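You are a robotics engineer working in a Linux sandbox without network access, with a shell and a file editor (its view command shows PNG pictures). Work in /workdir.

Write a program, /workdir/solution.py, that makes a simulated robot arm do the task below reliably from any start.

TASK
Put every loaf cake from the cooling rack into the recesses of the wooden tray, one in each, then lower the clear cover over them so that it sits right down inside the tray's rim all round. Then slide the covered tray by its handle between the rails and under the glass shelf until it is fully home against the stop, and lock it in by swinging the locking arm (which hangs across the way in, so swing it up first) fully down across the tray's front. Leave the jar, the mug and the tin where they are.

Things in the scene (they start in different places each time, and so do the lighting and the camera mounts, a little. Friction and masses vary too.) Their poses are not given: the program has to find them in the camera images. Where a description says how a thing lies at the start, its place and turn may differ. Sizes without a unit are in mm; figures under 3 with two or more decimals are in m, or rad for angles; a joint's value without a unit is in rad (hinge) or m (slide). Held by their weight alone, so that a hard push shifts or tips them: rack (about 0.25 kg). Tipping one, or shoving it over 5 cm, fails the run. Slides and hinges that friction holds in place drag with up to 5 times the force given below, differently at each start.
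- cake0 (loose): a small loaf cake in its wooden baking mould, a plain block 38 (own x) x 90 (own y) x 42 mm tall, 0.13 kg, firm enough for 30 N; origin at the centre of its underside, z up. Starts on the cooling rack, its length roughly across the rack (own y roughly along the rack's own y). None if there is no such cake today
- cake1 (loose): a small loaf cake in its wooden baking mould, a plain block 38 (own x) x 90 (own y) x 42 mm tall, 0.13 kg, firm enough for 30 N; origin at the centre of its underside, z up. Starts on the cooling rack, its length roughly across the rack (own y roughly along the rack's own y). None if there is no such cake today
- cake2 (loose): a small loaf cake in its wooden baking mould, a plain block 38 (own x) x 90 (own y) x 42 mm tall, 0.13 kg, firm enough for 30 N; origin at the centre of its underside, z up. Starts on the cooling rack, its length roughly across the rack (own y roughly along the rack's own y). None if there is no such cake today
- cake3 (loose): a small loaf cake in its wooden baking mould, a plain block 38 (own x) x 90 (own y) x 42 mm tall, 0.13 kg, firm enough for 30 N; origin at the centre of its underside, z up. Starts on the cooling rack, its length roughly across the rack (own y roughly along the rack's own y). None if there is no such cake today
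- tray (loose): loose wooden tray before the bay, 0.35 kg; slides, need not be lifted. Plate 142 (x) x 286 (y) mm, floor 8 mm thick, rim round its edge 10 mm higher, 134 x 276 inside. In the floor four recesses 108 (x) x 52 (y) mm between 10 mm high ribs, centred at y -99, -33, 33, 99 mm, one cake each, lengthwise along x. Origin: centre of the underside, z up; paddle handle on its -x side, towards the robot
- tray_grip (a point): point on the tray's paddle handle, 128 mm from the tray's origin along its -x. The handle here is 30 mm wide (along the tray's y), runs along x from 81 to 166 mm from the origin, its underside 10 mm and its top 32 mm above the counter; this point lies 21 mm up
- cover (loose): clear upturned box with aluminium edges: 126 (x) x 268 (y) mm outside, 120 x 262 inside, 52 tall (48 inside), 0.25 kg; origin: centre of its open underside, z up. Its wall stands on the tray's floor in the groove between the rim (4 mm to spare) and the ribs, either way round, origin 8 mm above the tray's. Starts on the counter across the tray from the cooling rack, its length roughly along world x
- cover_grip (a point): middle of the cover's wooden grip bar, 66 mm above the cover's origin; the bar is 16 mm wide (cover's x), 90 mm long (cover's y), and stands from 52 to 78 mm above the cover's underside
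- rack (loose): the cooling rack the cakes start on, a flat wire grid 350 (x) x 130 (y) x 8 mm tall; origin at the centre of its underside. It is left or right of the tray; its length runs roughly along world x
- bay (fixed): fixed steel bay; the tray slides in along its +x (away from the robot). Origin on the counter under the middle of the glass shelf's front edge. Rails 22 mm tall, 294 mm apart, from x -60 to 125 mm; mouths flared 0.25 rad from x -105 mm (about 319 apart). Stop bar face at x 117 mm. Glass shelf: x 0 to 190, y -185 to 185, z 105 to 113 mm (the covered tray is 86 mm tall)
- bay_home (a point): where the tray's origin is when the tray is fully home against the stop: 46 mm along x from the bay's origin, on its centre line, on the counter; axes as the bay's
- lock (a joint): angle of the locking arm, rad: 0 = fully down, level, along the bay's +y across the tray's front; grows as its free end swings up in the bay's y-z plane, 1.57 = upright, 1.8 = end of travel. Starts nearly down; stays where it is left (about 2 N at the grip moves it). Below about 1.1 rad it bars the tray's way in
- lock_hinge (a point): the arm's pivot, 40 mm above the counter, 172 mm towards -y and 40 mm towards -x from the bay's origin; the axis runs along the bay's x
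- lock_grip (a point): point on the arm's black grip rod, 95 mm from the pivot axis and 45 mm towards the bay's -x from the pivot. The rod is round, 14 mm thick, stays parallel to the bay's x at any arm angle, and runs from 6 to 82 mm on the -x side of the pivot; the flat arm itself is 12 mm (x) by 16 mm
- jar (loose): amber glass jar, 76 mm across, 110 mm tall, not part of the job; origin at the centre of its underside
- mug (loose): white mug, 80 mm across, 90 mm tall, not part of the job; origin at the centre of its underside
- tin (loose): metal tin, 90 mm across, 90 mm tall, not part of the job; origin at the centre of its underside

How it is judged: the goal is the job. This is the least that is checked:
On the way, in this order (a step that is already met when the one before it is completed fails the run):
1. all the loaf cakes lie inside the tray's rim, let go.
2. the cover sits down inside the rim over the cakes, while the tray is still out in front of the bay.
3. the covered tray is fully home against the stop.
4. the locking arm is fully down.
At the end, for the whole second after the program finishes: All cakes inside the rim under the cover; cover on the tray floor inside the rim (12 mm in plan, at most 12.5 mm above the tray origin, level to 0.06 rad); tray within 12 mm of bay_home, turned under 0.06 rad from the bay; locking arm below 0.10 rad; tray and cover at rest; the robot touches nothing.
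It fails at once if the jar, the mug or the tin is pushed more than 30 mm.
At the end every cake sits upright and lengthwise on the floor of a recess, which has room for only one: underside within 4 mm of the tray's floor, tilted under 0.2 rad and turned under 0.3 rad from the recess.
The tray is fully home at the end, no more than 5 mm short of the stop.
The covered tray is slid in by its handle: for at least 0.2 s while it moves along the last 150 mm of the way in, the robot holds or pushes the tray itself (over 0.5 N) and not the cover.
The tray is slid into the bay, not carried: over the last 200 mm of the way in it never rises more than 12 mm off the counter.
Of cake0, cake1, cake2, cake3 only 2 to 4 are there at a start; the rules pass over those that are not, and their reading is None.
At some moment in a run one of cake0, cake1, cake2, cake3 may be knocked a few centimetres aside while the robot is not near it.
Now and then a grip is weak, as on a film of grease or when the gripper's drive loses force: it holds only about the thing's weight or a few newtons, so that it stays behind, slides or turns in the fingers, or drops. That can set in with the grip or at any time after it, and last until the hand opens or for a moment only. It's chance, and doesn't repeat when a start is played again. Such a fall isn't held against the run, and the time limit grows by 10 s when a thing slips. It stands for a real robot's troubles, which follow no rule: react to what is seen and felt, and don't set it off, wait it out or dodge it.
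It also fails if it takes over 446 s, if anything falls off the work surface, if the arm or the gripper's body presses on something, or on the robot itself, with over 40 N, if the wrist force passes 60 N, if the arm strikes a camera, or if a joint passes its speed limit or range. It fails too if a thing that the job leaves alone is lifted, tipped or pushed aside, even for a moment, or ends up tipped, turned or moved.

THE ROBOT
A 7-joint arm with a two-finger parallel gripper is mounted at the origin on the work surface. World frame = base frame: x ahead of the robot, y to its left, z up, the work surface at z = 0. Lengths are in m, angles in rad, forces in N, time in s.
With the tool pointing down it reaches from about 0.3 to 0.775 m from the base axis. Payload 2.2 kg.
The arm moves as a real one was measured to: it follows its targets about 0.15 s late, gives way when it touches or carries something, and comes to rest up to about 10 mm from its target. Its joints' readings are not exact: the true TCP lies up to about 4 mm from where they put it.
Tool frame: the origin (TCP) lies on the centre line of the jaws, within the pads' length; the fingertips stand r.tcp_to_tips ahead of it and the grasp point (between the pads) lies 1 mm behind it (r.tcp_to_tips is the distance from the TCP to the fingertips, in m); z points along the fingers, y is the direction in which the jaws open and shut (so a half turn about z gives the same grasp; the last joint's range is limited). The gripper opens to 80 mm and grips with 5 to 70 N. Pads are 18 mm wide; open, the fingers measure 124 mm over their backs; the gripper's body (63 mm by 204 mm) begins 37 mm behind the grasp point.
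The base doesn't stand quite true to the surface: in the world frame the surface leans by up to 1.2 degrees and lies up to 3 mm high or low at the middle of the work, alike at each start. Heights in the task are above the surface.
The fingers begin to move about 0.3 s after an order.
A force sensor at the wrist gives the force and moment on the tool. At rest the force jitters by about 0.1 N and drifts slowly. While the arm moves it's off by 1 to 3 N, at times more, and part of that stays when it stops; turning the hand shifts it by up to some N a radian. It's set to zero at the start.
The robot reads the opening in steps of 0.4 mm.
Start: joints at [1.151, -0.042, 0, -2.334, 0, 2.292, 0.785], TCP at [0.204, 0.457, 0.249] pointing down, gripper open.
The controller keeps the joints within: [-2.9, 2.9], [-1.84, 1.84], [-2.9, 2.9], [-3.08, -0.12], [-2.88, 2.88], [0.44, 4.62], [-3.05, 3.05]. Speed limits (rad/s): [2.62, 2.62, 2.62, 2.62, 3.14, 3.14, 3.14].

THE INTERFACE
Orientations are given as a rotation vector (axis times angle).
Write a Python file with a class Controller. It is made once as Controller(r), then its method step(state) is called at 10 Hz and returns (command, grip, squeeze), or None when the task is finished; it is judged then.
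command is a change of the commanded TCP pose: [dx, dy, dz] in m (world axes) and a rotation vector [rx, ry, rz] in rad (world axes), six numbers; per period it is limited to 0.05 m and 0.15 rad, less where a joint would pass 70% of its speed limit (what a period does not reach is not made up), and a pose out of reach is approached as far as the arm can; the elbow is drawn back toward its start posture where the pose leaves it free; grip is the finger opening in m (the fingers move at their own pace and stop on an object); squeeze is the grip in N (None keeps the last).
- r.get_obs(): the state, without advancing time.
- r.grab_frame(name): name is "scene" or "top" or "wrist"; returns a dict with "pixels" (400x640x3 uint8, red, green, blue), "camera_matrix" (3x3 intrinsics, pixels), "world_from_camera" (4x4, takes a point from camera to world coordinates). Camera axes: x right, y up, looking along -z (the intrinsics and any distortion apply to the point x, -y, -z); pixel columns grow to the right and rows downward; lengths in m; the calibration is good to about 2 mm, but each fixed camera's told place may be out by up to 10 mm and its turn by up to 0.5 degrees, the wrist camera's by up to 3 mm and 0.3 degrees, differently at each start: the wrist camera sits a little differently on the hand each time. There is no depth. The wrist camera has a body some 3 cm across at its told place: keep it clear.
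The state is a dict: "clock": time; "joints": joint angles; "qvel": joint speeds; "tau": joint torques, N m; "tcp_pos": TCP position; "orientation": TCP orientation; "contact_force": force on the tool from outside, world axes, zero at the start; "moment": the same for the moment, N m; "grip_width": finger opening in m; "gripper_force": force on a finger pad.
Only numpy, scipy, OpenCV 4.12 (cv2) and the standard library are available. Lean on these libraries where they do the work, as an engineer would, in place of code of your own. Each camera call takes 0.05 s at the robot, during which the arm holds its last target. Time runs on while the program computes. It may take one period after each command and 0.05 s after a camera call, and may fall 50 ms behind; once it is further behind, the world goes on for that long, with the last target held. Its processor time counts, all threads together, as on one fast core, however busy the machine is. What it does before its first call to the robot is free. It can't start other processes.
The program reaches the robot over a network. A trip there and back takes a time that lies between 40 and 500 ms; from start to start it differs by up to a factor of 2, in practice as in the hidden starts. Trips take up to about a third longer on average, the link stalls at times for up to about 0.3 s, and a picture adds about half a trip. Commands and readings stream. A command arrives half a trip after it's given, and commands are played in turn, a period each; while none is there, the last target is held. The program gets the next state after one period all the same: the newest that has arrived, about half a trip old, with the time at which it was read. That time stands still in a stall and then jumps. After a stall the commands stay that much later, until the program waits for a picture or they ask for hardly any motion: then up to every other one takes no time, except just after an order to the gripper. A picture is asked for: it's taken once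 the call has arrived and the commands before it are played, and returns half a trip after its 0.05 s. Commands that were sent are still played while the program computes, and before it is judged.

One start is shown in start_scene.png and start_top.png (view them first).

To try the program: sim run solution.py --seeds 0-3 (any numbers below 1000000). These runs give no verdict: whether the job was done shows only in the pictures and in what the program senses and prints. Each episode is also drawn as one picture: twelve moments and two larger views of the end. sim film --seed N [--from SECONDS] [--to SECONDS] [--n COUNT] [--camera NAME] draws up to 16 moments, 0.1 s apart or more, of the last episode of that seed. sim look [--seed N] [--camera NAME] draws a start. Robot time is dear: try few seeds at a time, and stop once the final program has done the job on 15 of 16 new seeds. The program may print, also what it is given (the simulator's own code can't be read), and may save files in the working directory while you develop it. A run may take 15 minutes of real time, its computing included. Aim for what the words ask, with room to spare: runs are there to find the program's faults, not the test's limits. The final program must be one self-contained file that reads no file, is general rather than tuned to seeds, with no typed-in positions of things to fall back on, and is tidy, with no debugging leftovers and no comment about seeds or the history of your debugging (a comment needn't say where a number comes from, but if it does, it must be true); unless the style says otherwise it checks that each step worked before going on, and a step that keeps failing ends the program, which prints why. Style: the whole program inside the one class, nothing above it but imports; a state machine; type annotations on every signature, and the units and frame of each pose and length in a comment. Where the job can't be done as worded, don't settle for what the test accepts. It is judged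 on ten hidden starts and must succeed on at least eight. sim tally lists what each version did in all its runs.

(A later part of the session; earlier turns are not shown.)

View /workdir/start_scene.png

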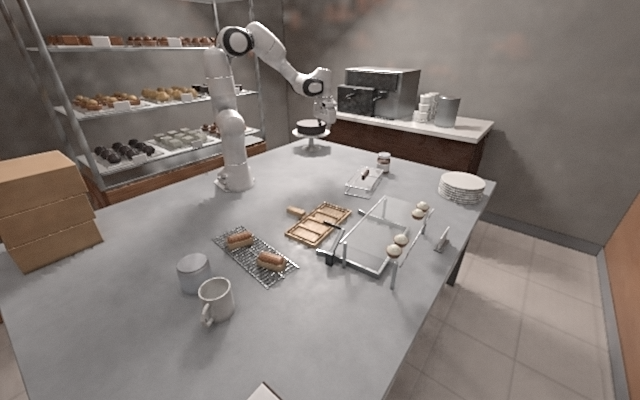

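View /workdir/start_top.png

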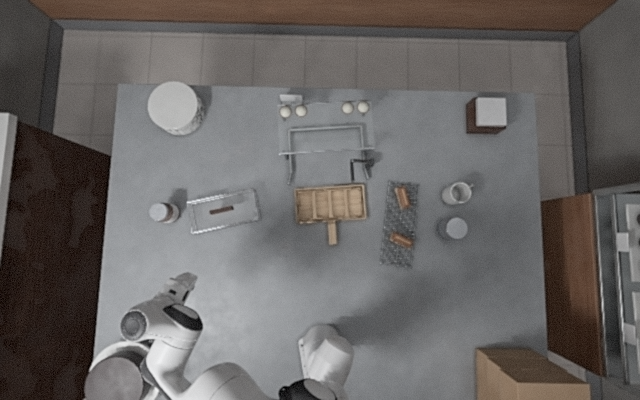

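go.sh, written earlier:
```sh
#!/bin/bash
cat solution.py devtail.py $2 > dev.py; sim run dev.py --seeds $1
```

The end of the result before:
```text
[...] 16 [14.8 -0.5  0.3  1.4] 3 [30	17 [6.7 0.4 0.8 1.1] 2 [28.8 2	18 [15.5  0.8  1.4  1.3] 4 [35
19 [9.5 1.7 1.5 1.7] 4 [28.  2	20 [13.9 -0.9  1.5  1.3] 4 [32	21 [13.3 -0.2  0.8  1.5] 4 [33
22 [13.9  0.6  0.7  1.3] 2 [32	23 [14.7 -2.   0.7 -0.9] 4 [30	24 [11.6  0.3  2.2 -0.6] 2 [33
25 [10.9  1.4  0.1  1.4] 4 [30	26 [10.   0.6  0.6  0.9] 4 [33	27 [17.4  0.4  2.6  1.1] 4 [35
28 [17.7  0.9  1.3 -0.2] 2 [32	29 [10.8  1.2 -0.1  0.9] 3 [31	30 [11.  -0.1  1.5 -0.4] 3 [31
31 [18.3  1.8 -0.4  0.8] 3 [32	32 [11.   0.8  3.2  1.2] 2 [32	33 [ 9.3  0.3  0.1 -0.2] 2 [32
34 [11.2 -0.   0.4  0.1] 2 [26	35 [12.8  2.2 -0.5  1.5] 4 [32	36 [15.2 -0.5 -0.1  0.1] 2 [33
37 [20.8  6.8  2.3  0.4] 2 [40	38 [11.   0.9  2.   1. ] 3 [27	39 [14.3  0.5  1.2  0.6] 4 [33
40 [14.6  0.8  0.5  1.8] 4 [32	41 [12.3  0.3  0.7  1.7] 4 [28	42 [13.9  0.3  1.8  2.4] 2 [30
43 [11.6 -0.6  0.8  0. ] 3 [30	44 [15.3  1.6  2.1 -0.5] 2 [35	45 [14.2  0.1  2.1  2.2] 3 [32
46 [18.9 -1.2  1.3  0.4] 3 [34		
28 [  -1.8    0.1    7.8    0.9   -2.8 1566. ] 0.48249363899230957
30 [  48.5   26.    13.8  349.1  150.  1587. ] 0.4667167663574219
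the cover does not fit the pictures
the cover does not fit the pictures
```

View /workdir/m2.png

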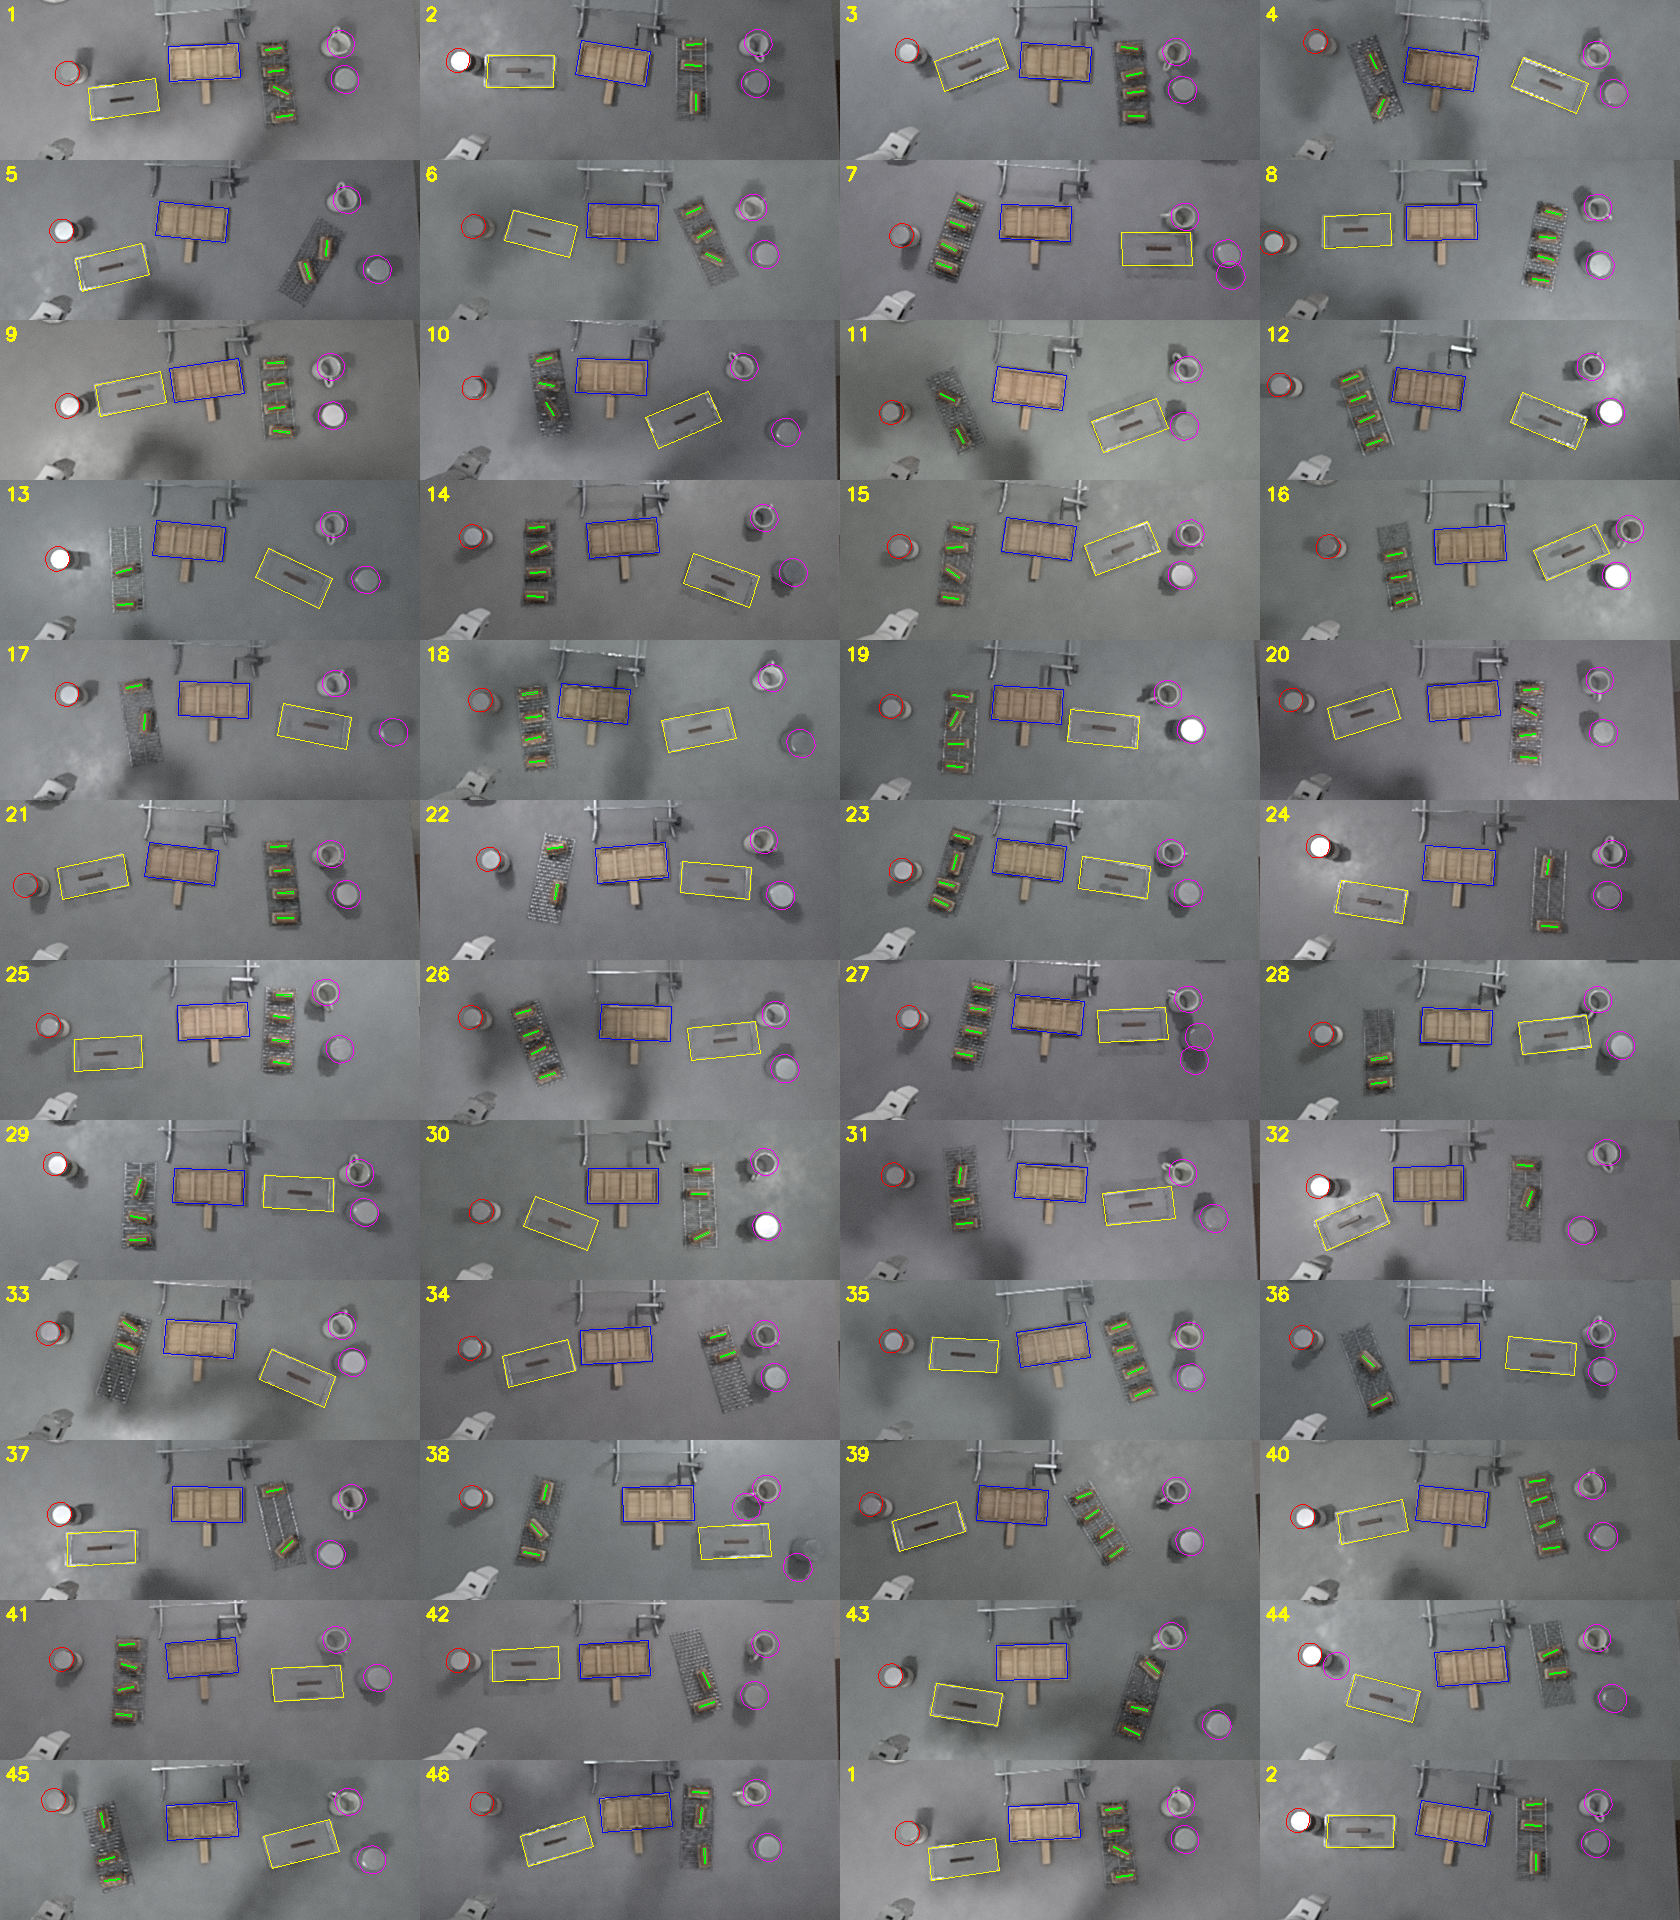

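```bash
cd /workdir; sed -i '/self.dbg = /d' solution.py; time ./go.sh 2,4 || time ./go.sh 2-3; for f in $(ls -t data/*.txt | head -2); do echo $f; grep -v "fit#.*'grey'" $f; done
```

```text
seed 2: ran (214.81 s, 6.97 s of it while the program computed)
  peaks (forces smoothed over 0.04 s; joint_speed as a share of its limit): {'wrist_N': 20.37, 'joint_speed': 0.52}
  printed:
    47 s: trouble trying to check the cakes: the last one moved does not sit in a recess
    213 s: done; 3 cakes are covered, home and locked in
    TAG 557126 cakes [   -3.7   -96.     10.6   -17.7    24.9 -3120.7] [  -2.    32.5   10.4   10.4   46.9 3138. ] [  -4.    96.7    8.    14.7   -0.6 3141.5] cover [   0.1    3.8    7.6    5.6   -7.  1565.8] tray [45.2  1.4  1.2 -1.8 -6.7 -1.1] lock -0.021
seed 4: ran (157.63 s, 5.42 s of it while the program computed)
  peaks (forces smoothed over 0.04 s; joint_speed as a share of its limit): {'wrist_N': 17.08, 'joint_speed': 0.39}
  printed:
    156 s: done; 2 cakes are covered, home and locked in
    TAG 256475 cakes [  -1.9   95.7    9.7   43.4   31.3 3111.1] [   -2.3   -99.      7.4   -13.7    10.2 -3135.6] cover [  -1.7    0.2    8.1    7.9    0.1 1571.6] tray [ 45.8   2.9   0.8  -5.8 -11.1   8.7] lock -0.07
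seed 2 drawn, picture: /workdir/pics/film_5_2.png
seed 4 drawn, picture: /workdir/pics/film_5_4.png
2 run
data/557126.txt
0.0 == _calibrate
5.5   fit#2 ['warm', 'warm'] [99 78] [100 100] [  0.1  -1.5   1.6  15.6  -8.5 -15.3]
14.7   fit#6 ['warm', 'warm', 'warm'] [ 99 100  98] [100  54 100] [ 2.3  0.3  0.1  4.9  2.2 -0.9  2.5  0.4  0.6  1.1]
14.7   fit#6 ['dark', 'dark', 'any'] [ 82  90  84 100  88  58  86  86  60  88] [100 100 100  82  75  59 100 100 100 100] [  0.6  -0.6   0.1   0.9   4.1   1.9 -11.8]
14.7 lag 0.87 ground [ 0.   0.  -3.9 19.4 -9.  -0. ] fix [-0.4  2.5  0.9 -1.1  0.6  0.2] top [-9.8 -4.5] tray [ 553.2   31.5    0.     0.     0.  -136.1] bay [749.5  11.3   0.1   0.9   4.1 -74.2] rel [-197.2    5.5   -0.9   -0.7   -4.2  -61.9] lock 0.148 {False: 0.9294975996017456, True: 0.9194458723068237}
14.7 == _survey
14.7 [ -108.9  -347.      8.      0.      0.  -3027.1] [ 122.1 -309.3    8.     0.     0.  1736.1] [  35.5 -318.1    8.     0.     0.  1576.1]
14.7 == _pick_cake
26.0   settle 1.9s [ 0.2  0.6  0.2 -0.9 -3.4 -4.4]
27.7   settle 0.0s [ 0.7  0.2  0.3 -1.3 -2.4 -2.5]
29.1 == _place_cake
30.6   in hand [ -0.5   0.  -30.3  -3.6  11.7   0.2]
36.7   in hand [  1.1   0.  -32.1   1.3 -42.2  -4.5]
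40.6   settle 3.7s [ 0.9  0.2 -0.7 -0.3  0.5 -0.1]
42.8   lowered 3.1 [0.1 0.6 0. ] [-5.4 -1.1  6.1 -0.5  0.1 -0.1]
44.8 == _check_cakes
47.0   fit#11 ['warm', 'warm'] [99 44] [100  35] [ 0.1  0.2 -0.1 -0.6 -1.4 14. ]
47.0 [-106.7 -351.6    8.8   -1.     5.7  114.4] [ 124.5 -315.9    7.7   11.5   21.6 1733.2] [   -5.9    98.6    11.9   -70.    -31.  -3127.6]
47.0 == _pick_cake
49.4 == _check_cakes
51.4   fit#13 ['warm', 'warm'] [99 39] [100  32] [ 0.   0.1 -0.1 -1.  -1.4 13.9]
51.4 [-106.7 -351.7    8.7   -0.5    5.7  114.5] [ 124.5 -316.     7.6   11.4   21.2 1733.4] [  -4.2   96.5    8.6   17.6   -1.4 3140.4]
51.4 == _pick_cake
61.8   settle 1.8s [-1.4  1.2  0.9 -0.  -0.5  0.4]
63.5   settle 0.1s [-1.   0.4  1.   0.4  4.3  0.3]
64.8 == _place_cake
66.4   in hand [ -1.5  -0.2 -28.5  -4.2  41.7   2.8]
72.3   in hand [ -0.2   0.  -29.8   0.3   3.7  -1.6]
75.8   settle 3.3s [ 0.8  0.2 -0.8 -0.3 -1.4 -0.1]
78.0   lowered 1.9 [-0.4 -0.1  2.7] [-3.  -0.1  4.9 -2.1  1.4 -0.2]
80.1 == _check_cakes
82.0   fit#18 ['warm', 'warm'] [100  37] [100  31] [ 0.  -0.  -0.1 -1.2 -1.7 14.2]
82.0 [-106.8 -351.7    8.6   -0.3    6.   114.2] [  -1.4   32.7    9.4    7.8   59.7 3139.1] [  -4.    96.6    8.1   16.7    3.  3139.1]
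82.0 == _pick_cake
93.4   settle 2.0s [-1.1  1.   1.1  0.1 -0.3  0.9]
95.2   settle 0.1s [-1.4  0.4  0.9 -4.3  1.8  0.9]
96.5 == _place_cake
98.2   in hand [  0.6   0.1 -30.1  -3.5  25.9   2.3]
101.7   in hand [  4.4  -0.1 -32.9  -9.3 -65.8  -0.5]
104.0   settle 2.0s [ 0.1 -0.2  0.1  5.4 -0.8  0.6]
106.1   lowered 1.1 [-1.1  0.7  3. ] [-2.6  0.2  4.1  4.3 23.8  1.1]
108.1 == _check_cakes
110.3   fit#23 ['warm', 'warm'] [97 80] [100 100] [-0.1 -0.6 -0.2 -1.6 -1.9 14. ]
110.3 [   -3.3   -98.2     9.3    15.2    13.7 -3135.8] [   -4.6    32.3    10.5    12.5   -40.3 -3131.9] [   -4.4    96.8     8.1    18.1    -7.5 -3139.5]
110.3 == _swing_lock
118.7   settle 4.2s [-0.7  0.1  1.  -0.7 -1.9  0.1]
121.3   settle 1.1s [-0.7  0.1  0.3 -0.2 -1.5  0.1]
128.6 == _check_lock
130.7   fit#24 ['dark'] [83] [100] [-1.  -0.  -0.4  0.  -0.  -2.3  0.4]
130.7 tray in bay [-197.2    5.2   -1.1   -2.3   -6.   -61.8] lock 1.465
130.7 == _check_cakes
132.9   fit#25 ['warm', 'warm'] [100  51] [100  39] [ 0.1  0.6 -0.1 -1.3 -1.8 14. ]
132.9 [   -3.7   -96.     10.6   -17.7    24.9 -3120.7] [  -2.    32.5   10.4   10.4   46.9 3138. ] [  -4.    96.7    8.    14.7   -0.6 3141.5]
132.9 == _pick_cover
138.0   fit#27 ['bar', 'bar'] [89 99] [100 100] [-0.8 -0.8 -0.1 -2.3 14.3 -2.1]
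138.0   fit#27 ['bar', 'bar', 'metal'] [89 99 95 84 99 98] [100 100  71  66  72  67] [  1.3  -1.6  -0.1 -22.3 -17.2  -1. ]
142.6   settle 2.6s [-0.4 -0.7  0.2  1.1 -1.9  0.3]
144.3   settle 0.1s [ 0.7 -0.4  0.2 -0.1 -2.9  0.7]
145.8 == _place_cover
148.2   fit#28 ['bar', 'metal', 'not metal'] [92 95 94] [48 29 31] [-0.1  0.1  0.1 -3.1  7.6 -2.4]
148.2   in hand [ -0.1   0.1 -66.9  -3.1   7.6  -2.4]
153.6   fit#29 ['bar', 'metal', 'not metal'] [83 97 98] [47 29 30] [-0.7 -0.   0.1  0.8  0.8  1. ]
153.6   in hand [ -0.8   0.1 -66.8  -2.3   8.3  -1.3]
156.5   settle 1.0s [ 0.1 -0.2  0.4  1.1 -0.7 -5.3]
157.4   fit#30 ['bar', 'metal', 'not metal'] [ 81 100  99] [46 30 31] [-2.2  0.  -0.   0.6 -0.3  0.1]
157.4   in hand [ -2.9   0.1 -66.8  -1.7   8.1  -1.2]
160.2   settle 1.0s [-0.6  0.3  0.9 -1.7 -3.5 -1.6]
162.6   lowered 1.8 [-0.3 -0.8 -0.2] [ 1.9 -0.3 -6.3 -4.4 -0.9 -0.2]
164.9 == _check_cover
168.8   fit#32 ['bar', 'bar'] [99 96] [100 100] [-3.1 -0.2 -2.5 -0.1 21.1 -1.3]
168.8   fit#32 ['bar', 'bar', 'metal'] [99 96 86 89 99 95] [100 100  72  66  73  68] [  1.7   1.9   0.   29.  -26.8  -3.5]
168.8 cover [   0.1    3.8    7.6    5.6   -7.  1565.8]
168.8 == _slide_tray
174.8   settle 2.8s [-0.4 -0.2 -0.5  0.2  0.1 -0.6]
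176.6   settle 0.1s [-0.3 -0.2 -0.6  1.1  0.7 -0.6]
181.9   settle 1.0s [ 0.3  0.8 -1.5 -2.2  4.2 -1.2]
192.3 tray in bay [44.5  1.9  0.1 -0.9 -4.1  3.7] lock 1.465
192.3 == _check_home
194.5   fit#33 ['warm', 'warm'] [98 67] [ 77 100] [ 1.2 -0.2  0.4 -0.3 -2.  -3.1]
194.5 tray in bay [45.7  1.7  0.5 -1.2 -6.1  0.6] lock 1.465
194.5 == _swing_lock
198.0   settle 1.9s [ 0.1 -0.3  0.6  4.5 -2.   0.8]
199.6   settle 0.1s [ 0.   0.3 -0.4  0.7 -0.7  0.7]
210.8 == _check_lock
213.2   fit#34 ['dark'] [94] [100] [  0.6  -0.   -0.    0.    0.    0.2 -60.5]
213.2   fit#34 ['warm', 'warm'] [79 75] [ 86 100] [-0.5 -0.4  0.7 -0.6 -0.6 -1.7]
213.2 tray in bay [45.2  1.4  1.2 -1.8 -6.7 -1.1] lock -0.021
data/256475.txt
0.0 == _calibrate
4.9   fit#2 ['warm', 'warm'] [99 79] [100 100] [ 0.3  0.2  0.6 19.1 -6.   4.2]
12.7   fit#6 ['warm', 'warm', 'warm'] [ 99 100 100] [100  53 100] [ 0.  -0.7  0.1 -1.3 -0.4 -0.4 -0.  -0.2 -2.1 -0.4]
12.7   fit#6 ['dark', 'dark', 'any'] [ 75  77  73  84  73  55  84  47  67 100] [100  87 100  89  78  64 100 100 100 100] [ 0.7 -0.9  0.1  4.5  4.2  0.1 -9.4]
12.7 lag 0.71 ground [ 0.   0.  -5.7 17.  -8.4 -0. ] fix [-0.  -0.1  0.   0.4 -2.  -0.8] top [ 6.3 -0.5] tray [ 536.3  107.5    0.     0.     0.  -116.2] bay [733.1  95.5   0.1   4.5   4.2 -71.1] rel [-197.1   -1.9   -0.9   -4.3   -4.4  -45.1] lock 0.571 {False: 1.190803050994873, True: 1.1541346311569214}
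12.7 == _survey
12.7 [-177.9  212.8    8.     0.     0.  2836.2] [ -5.9 266.1   8.    0.    0.  596.2]
12.7 == _pick_cake
22.7   settle 1.5s [-1.3 -0.9  0.2  1.3 -9.4 -0.4]
24.4   settle 0.1s [-0.6 -0.1  0.4 -1.2 -8.2  0.2]
25.6 == _place_cake
26.9   in hand [  -1.8   -0.1  -28.2   -6.9  -48.3 3141. ]
32.1   in hand [  -1.8   -0.1  -28.1   -1.   -48.8 3141. ]
34.4   settle 2.1s [-0.2  0.1  0.8  0.2  0.1 -0.2]
36.9   lowered 4.6 [-1.6 -0.3  5. ] [ 0.1  0.   0.  -1.4 -0.   0.4]
39.0 == _check_cakes
41.0   fit#11 ['warm', 'warm'] [100  78] [100  37] [-0.   0.3  0.   0.1 -2.9  3.4]
41.0 [-177.9  212.4    8.5    0.9   -2.7 2836.6] [   -2.    -99.1     6.9   -16.7    14.7 -3135.8]
41.0 == _pick_cake
49.9   settle 1.5s [-0.6 -0.6  0.6  0.6  0.7  6. ]
51.6   settle 0.1s [-0.4 -0.2  0.6 -1.1 -0.6  3.8]
52.7 == _place_cake
54.1   in hand [ -1.8  -0.2 -29.5  -3.1  35.    3.9]
57.1   in hand [ -1.7  -0.3 -29.6  -3.7  34.9   2.7]
58.7   settle 1.4s [ 0.9 -0.2  0.2  0.8  6.  -0.6]
61.2   lowered 4.3 [-1.4 -0.7  3.6] [ 0.3  0.1  0.2 -0.4  0.5 -0.1]
63.1 == _check_cakes
65.1   fit#16 ['warm', 'warm'] [100  58] [100  37] [-0.1 -0.  -0.   0.6 -1.2  3.5]
65.1 [  -1.2   95.2    9.2   61.1   47.9 3108.5] [   -2.1   -98.9     6.9   -24.2    19.8 -3135.8]
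65.1 == _swing_lock
69.7   settle 2.8s [-0.2  0.5 -0.4 -0.5  0.1  0.6]
71.2   settle 0.1s [ 0.6  0.8 -0.4 -3.7  1.1 -0.1]
77.2 == _check_lock
79.1   fit#17 ['dark'] [77] [100] [-0.  -0.  -0.5  0.  -0.  -0.5 -6.2]
79.1 tray in bay [-197.2   -1.7   -1.    -3.7   -5.6  -45.3] lock 1.534
79.1 == _check_cakes
81.0   fit#18 ['warm', 'warm'] [100  59] [100  38] [ 0.1  0.   0.   0.9 -2.6  3.4]
81.0 [  -1.9   95.7    9.7   43.4   31.3 3111.1] [   -2.3   -99.      7.4   -13.7    10.2 -3135.6]
81.0 == _pick_cover
86.1   fit#20 ['bar', 'bar'] [97 78] [100 100] [-1.8  0.4  0.5 -1.8 12.   2. ]
86.1   fit#20 ['bar', 'bar', 'metal'] [91 84 84 62 96 81] [100 100  71  68  72  69] [  0.5  -0.7  -1.  -12.4 -14.7   2.6]
91.8   settle 3.8s [-0.5  0.1 -0.3  0.4  1.7 -0.2]
93.5   settle 0.1s [ 0.1 -0.6 -0.3  0.2  4.1 -0.3]
94.7 == _place_cover
96.3   fit#21 ['bar', 'metal', 'not metal'] [70 98 91] [48 29 30] [ 0.5 -0.1  0.4  3.9 -1.4 -0.2]
96.3   in hand [  0.5  -0.1 -66.6   3.9  -1.4  -0.2]
102.0   fit#22 ['bar', 'metal', 'not metal'] [74 91 89] [48 28 29] [-0.1 -0.1  0.1 -2.1  1.5  1.7]
102.0   in hand [  0.5  -0.2 -66.5   1.7   0.1   1.6]
105.2   settle 2.1s [ 0.3 -0.   1.3 -6.4 -1.5 -0.5]
105.7   fit#23 ['bar', 'metal', 'not metal'] [72 94 89] [48 28 29] [-0.   0.   0.   0.  -0.  -0.3]
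105.7   in hand [  0.4  -0.2 -66.5   1.8   0.1   1.3]
108.3   settle 0.9s [ 0.4  0.2  0.4  3.7 -0.2  0.4]
110.3   lowered -0.0 [-1.1 -0.4  4. ] [-0.9  0.   3.   3.  -1.3  0.1]
112.2 == _check_cover
115.7   fit#25 ['bar', 'bar'] [97 82] [100 100] [-0.4 -0.2 -1.3 -4.1 11.7  3.4]
115.7   fit#25 ['bar', 'bar', 'metal'] [94 85 96 98 97 98] [100 100  70  64  70  66] [  0.6   0.8  -0.6   9.4 -12.4  -2.7]
115.7 cover [  -1.7    0.2    8.1    7.9    0.1 1571.6]
115.7 == _slide_tray
121.0   settle 2.2s [-0.2 -0.4 -0.6  1.   0.4  0.9]
122.7   settle 0.1s [-0.5 -0.6 -0.6 -0.1  1.   0. ]
127.5   settle 0.9s [ 0.9  0.2 -1.5 -3.2  4.1 -3.3]
137.2 tray in bay [44.6  2.4  0.1 -4.5 -4.2  0.8] lock 1.534
137.2 == _check_home
139.1   fit#26 ['warm', 'warm'] [85 58] [ 77 100] [ 0.6 -0.   0.6  0.3 -4.1 -0. ]
139.1 tray in bay [45.2  2.4  0.7 -4.2 -8.3  0.8] lock 1.534
139.1 == _swing_lock
142.3   settle 1.6s [ 0.2 -0.2  0.7  0.5 -1.6  0.2]
143.8   settle 0.1s [ 0.   0.4 -0.4 -3.4 -0.6 -0.2]
153.9 == _check_lock
156.0   fit#27 ['dark'] [93] [100] [  1.6  -0.1   0.    0.    0.    0.6 -35.3]
156.0   fit#27 ['warm', 'warm'] [75 50] [ 86 100] [ 0.7  0.5  0.1 -1.6 -2.8  7.9]
156.0 tray in bay [ 45.8   2.9   0.8  -5.8 -11.1   8.7] lock -0.07

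real	2m14.967s
user	0m0.033s
sys	0m0.012s
```

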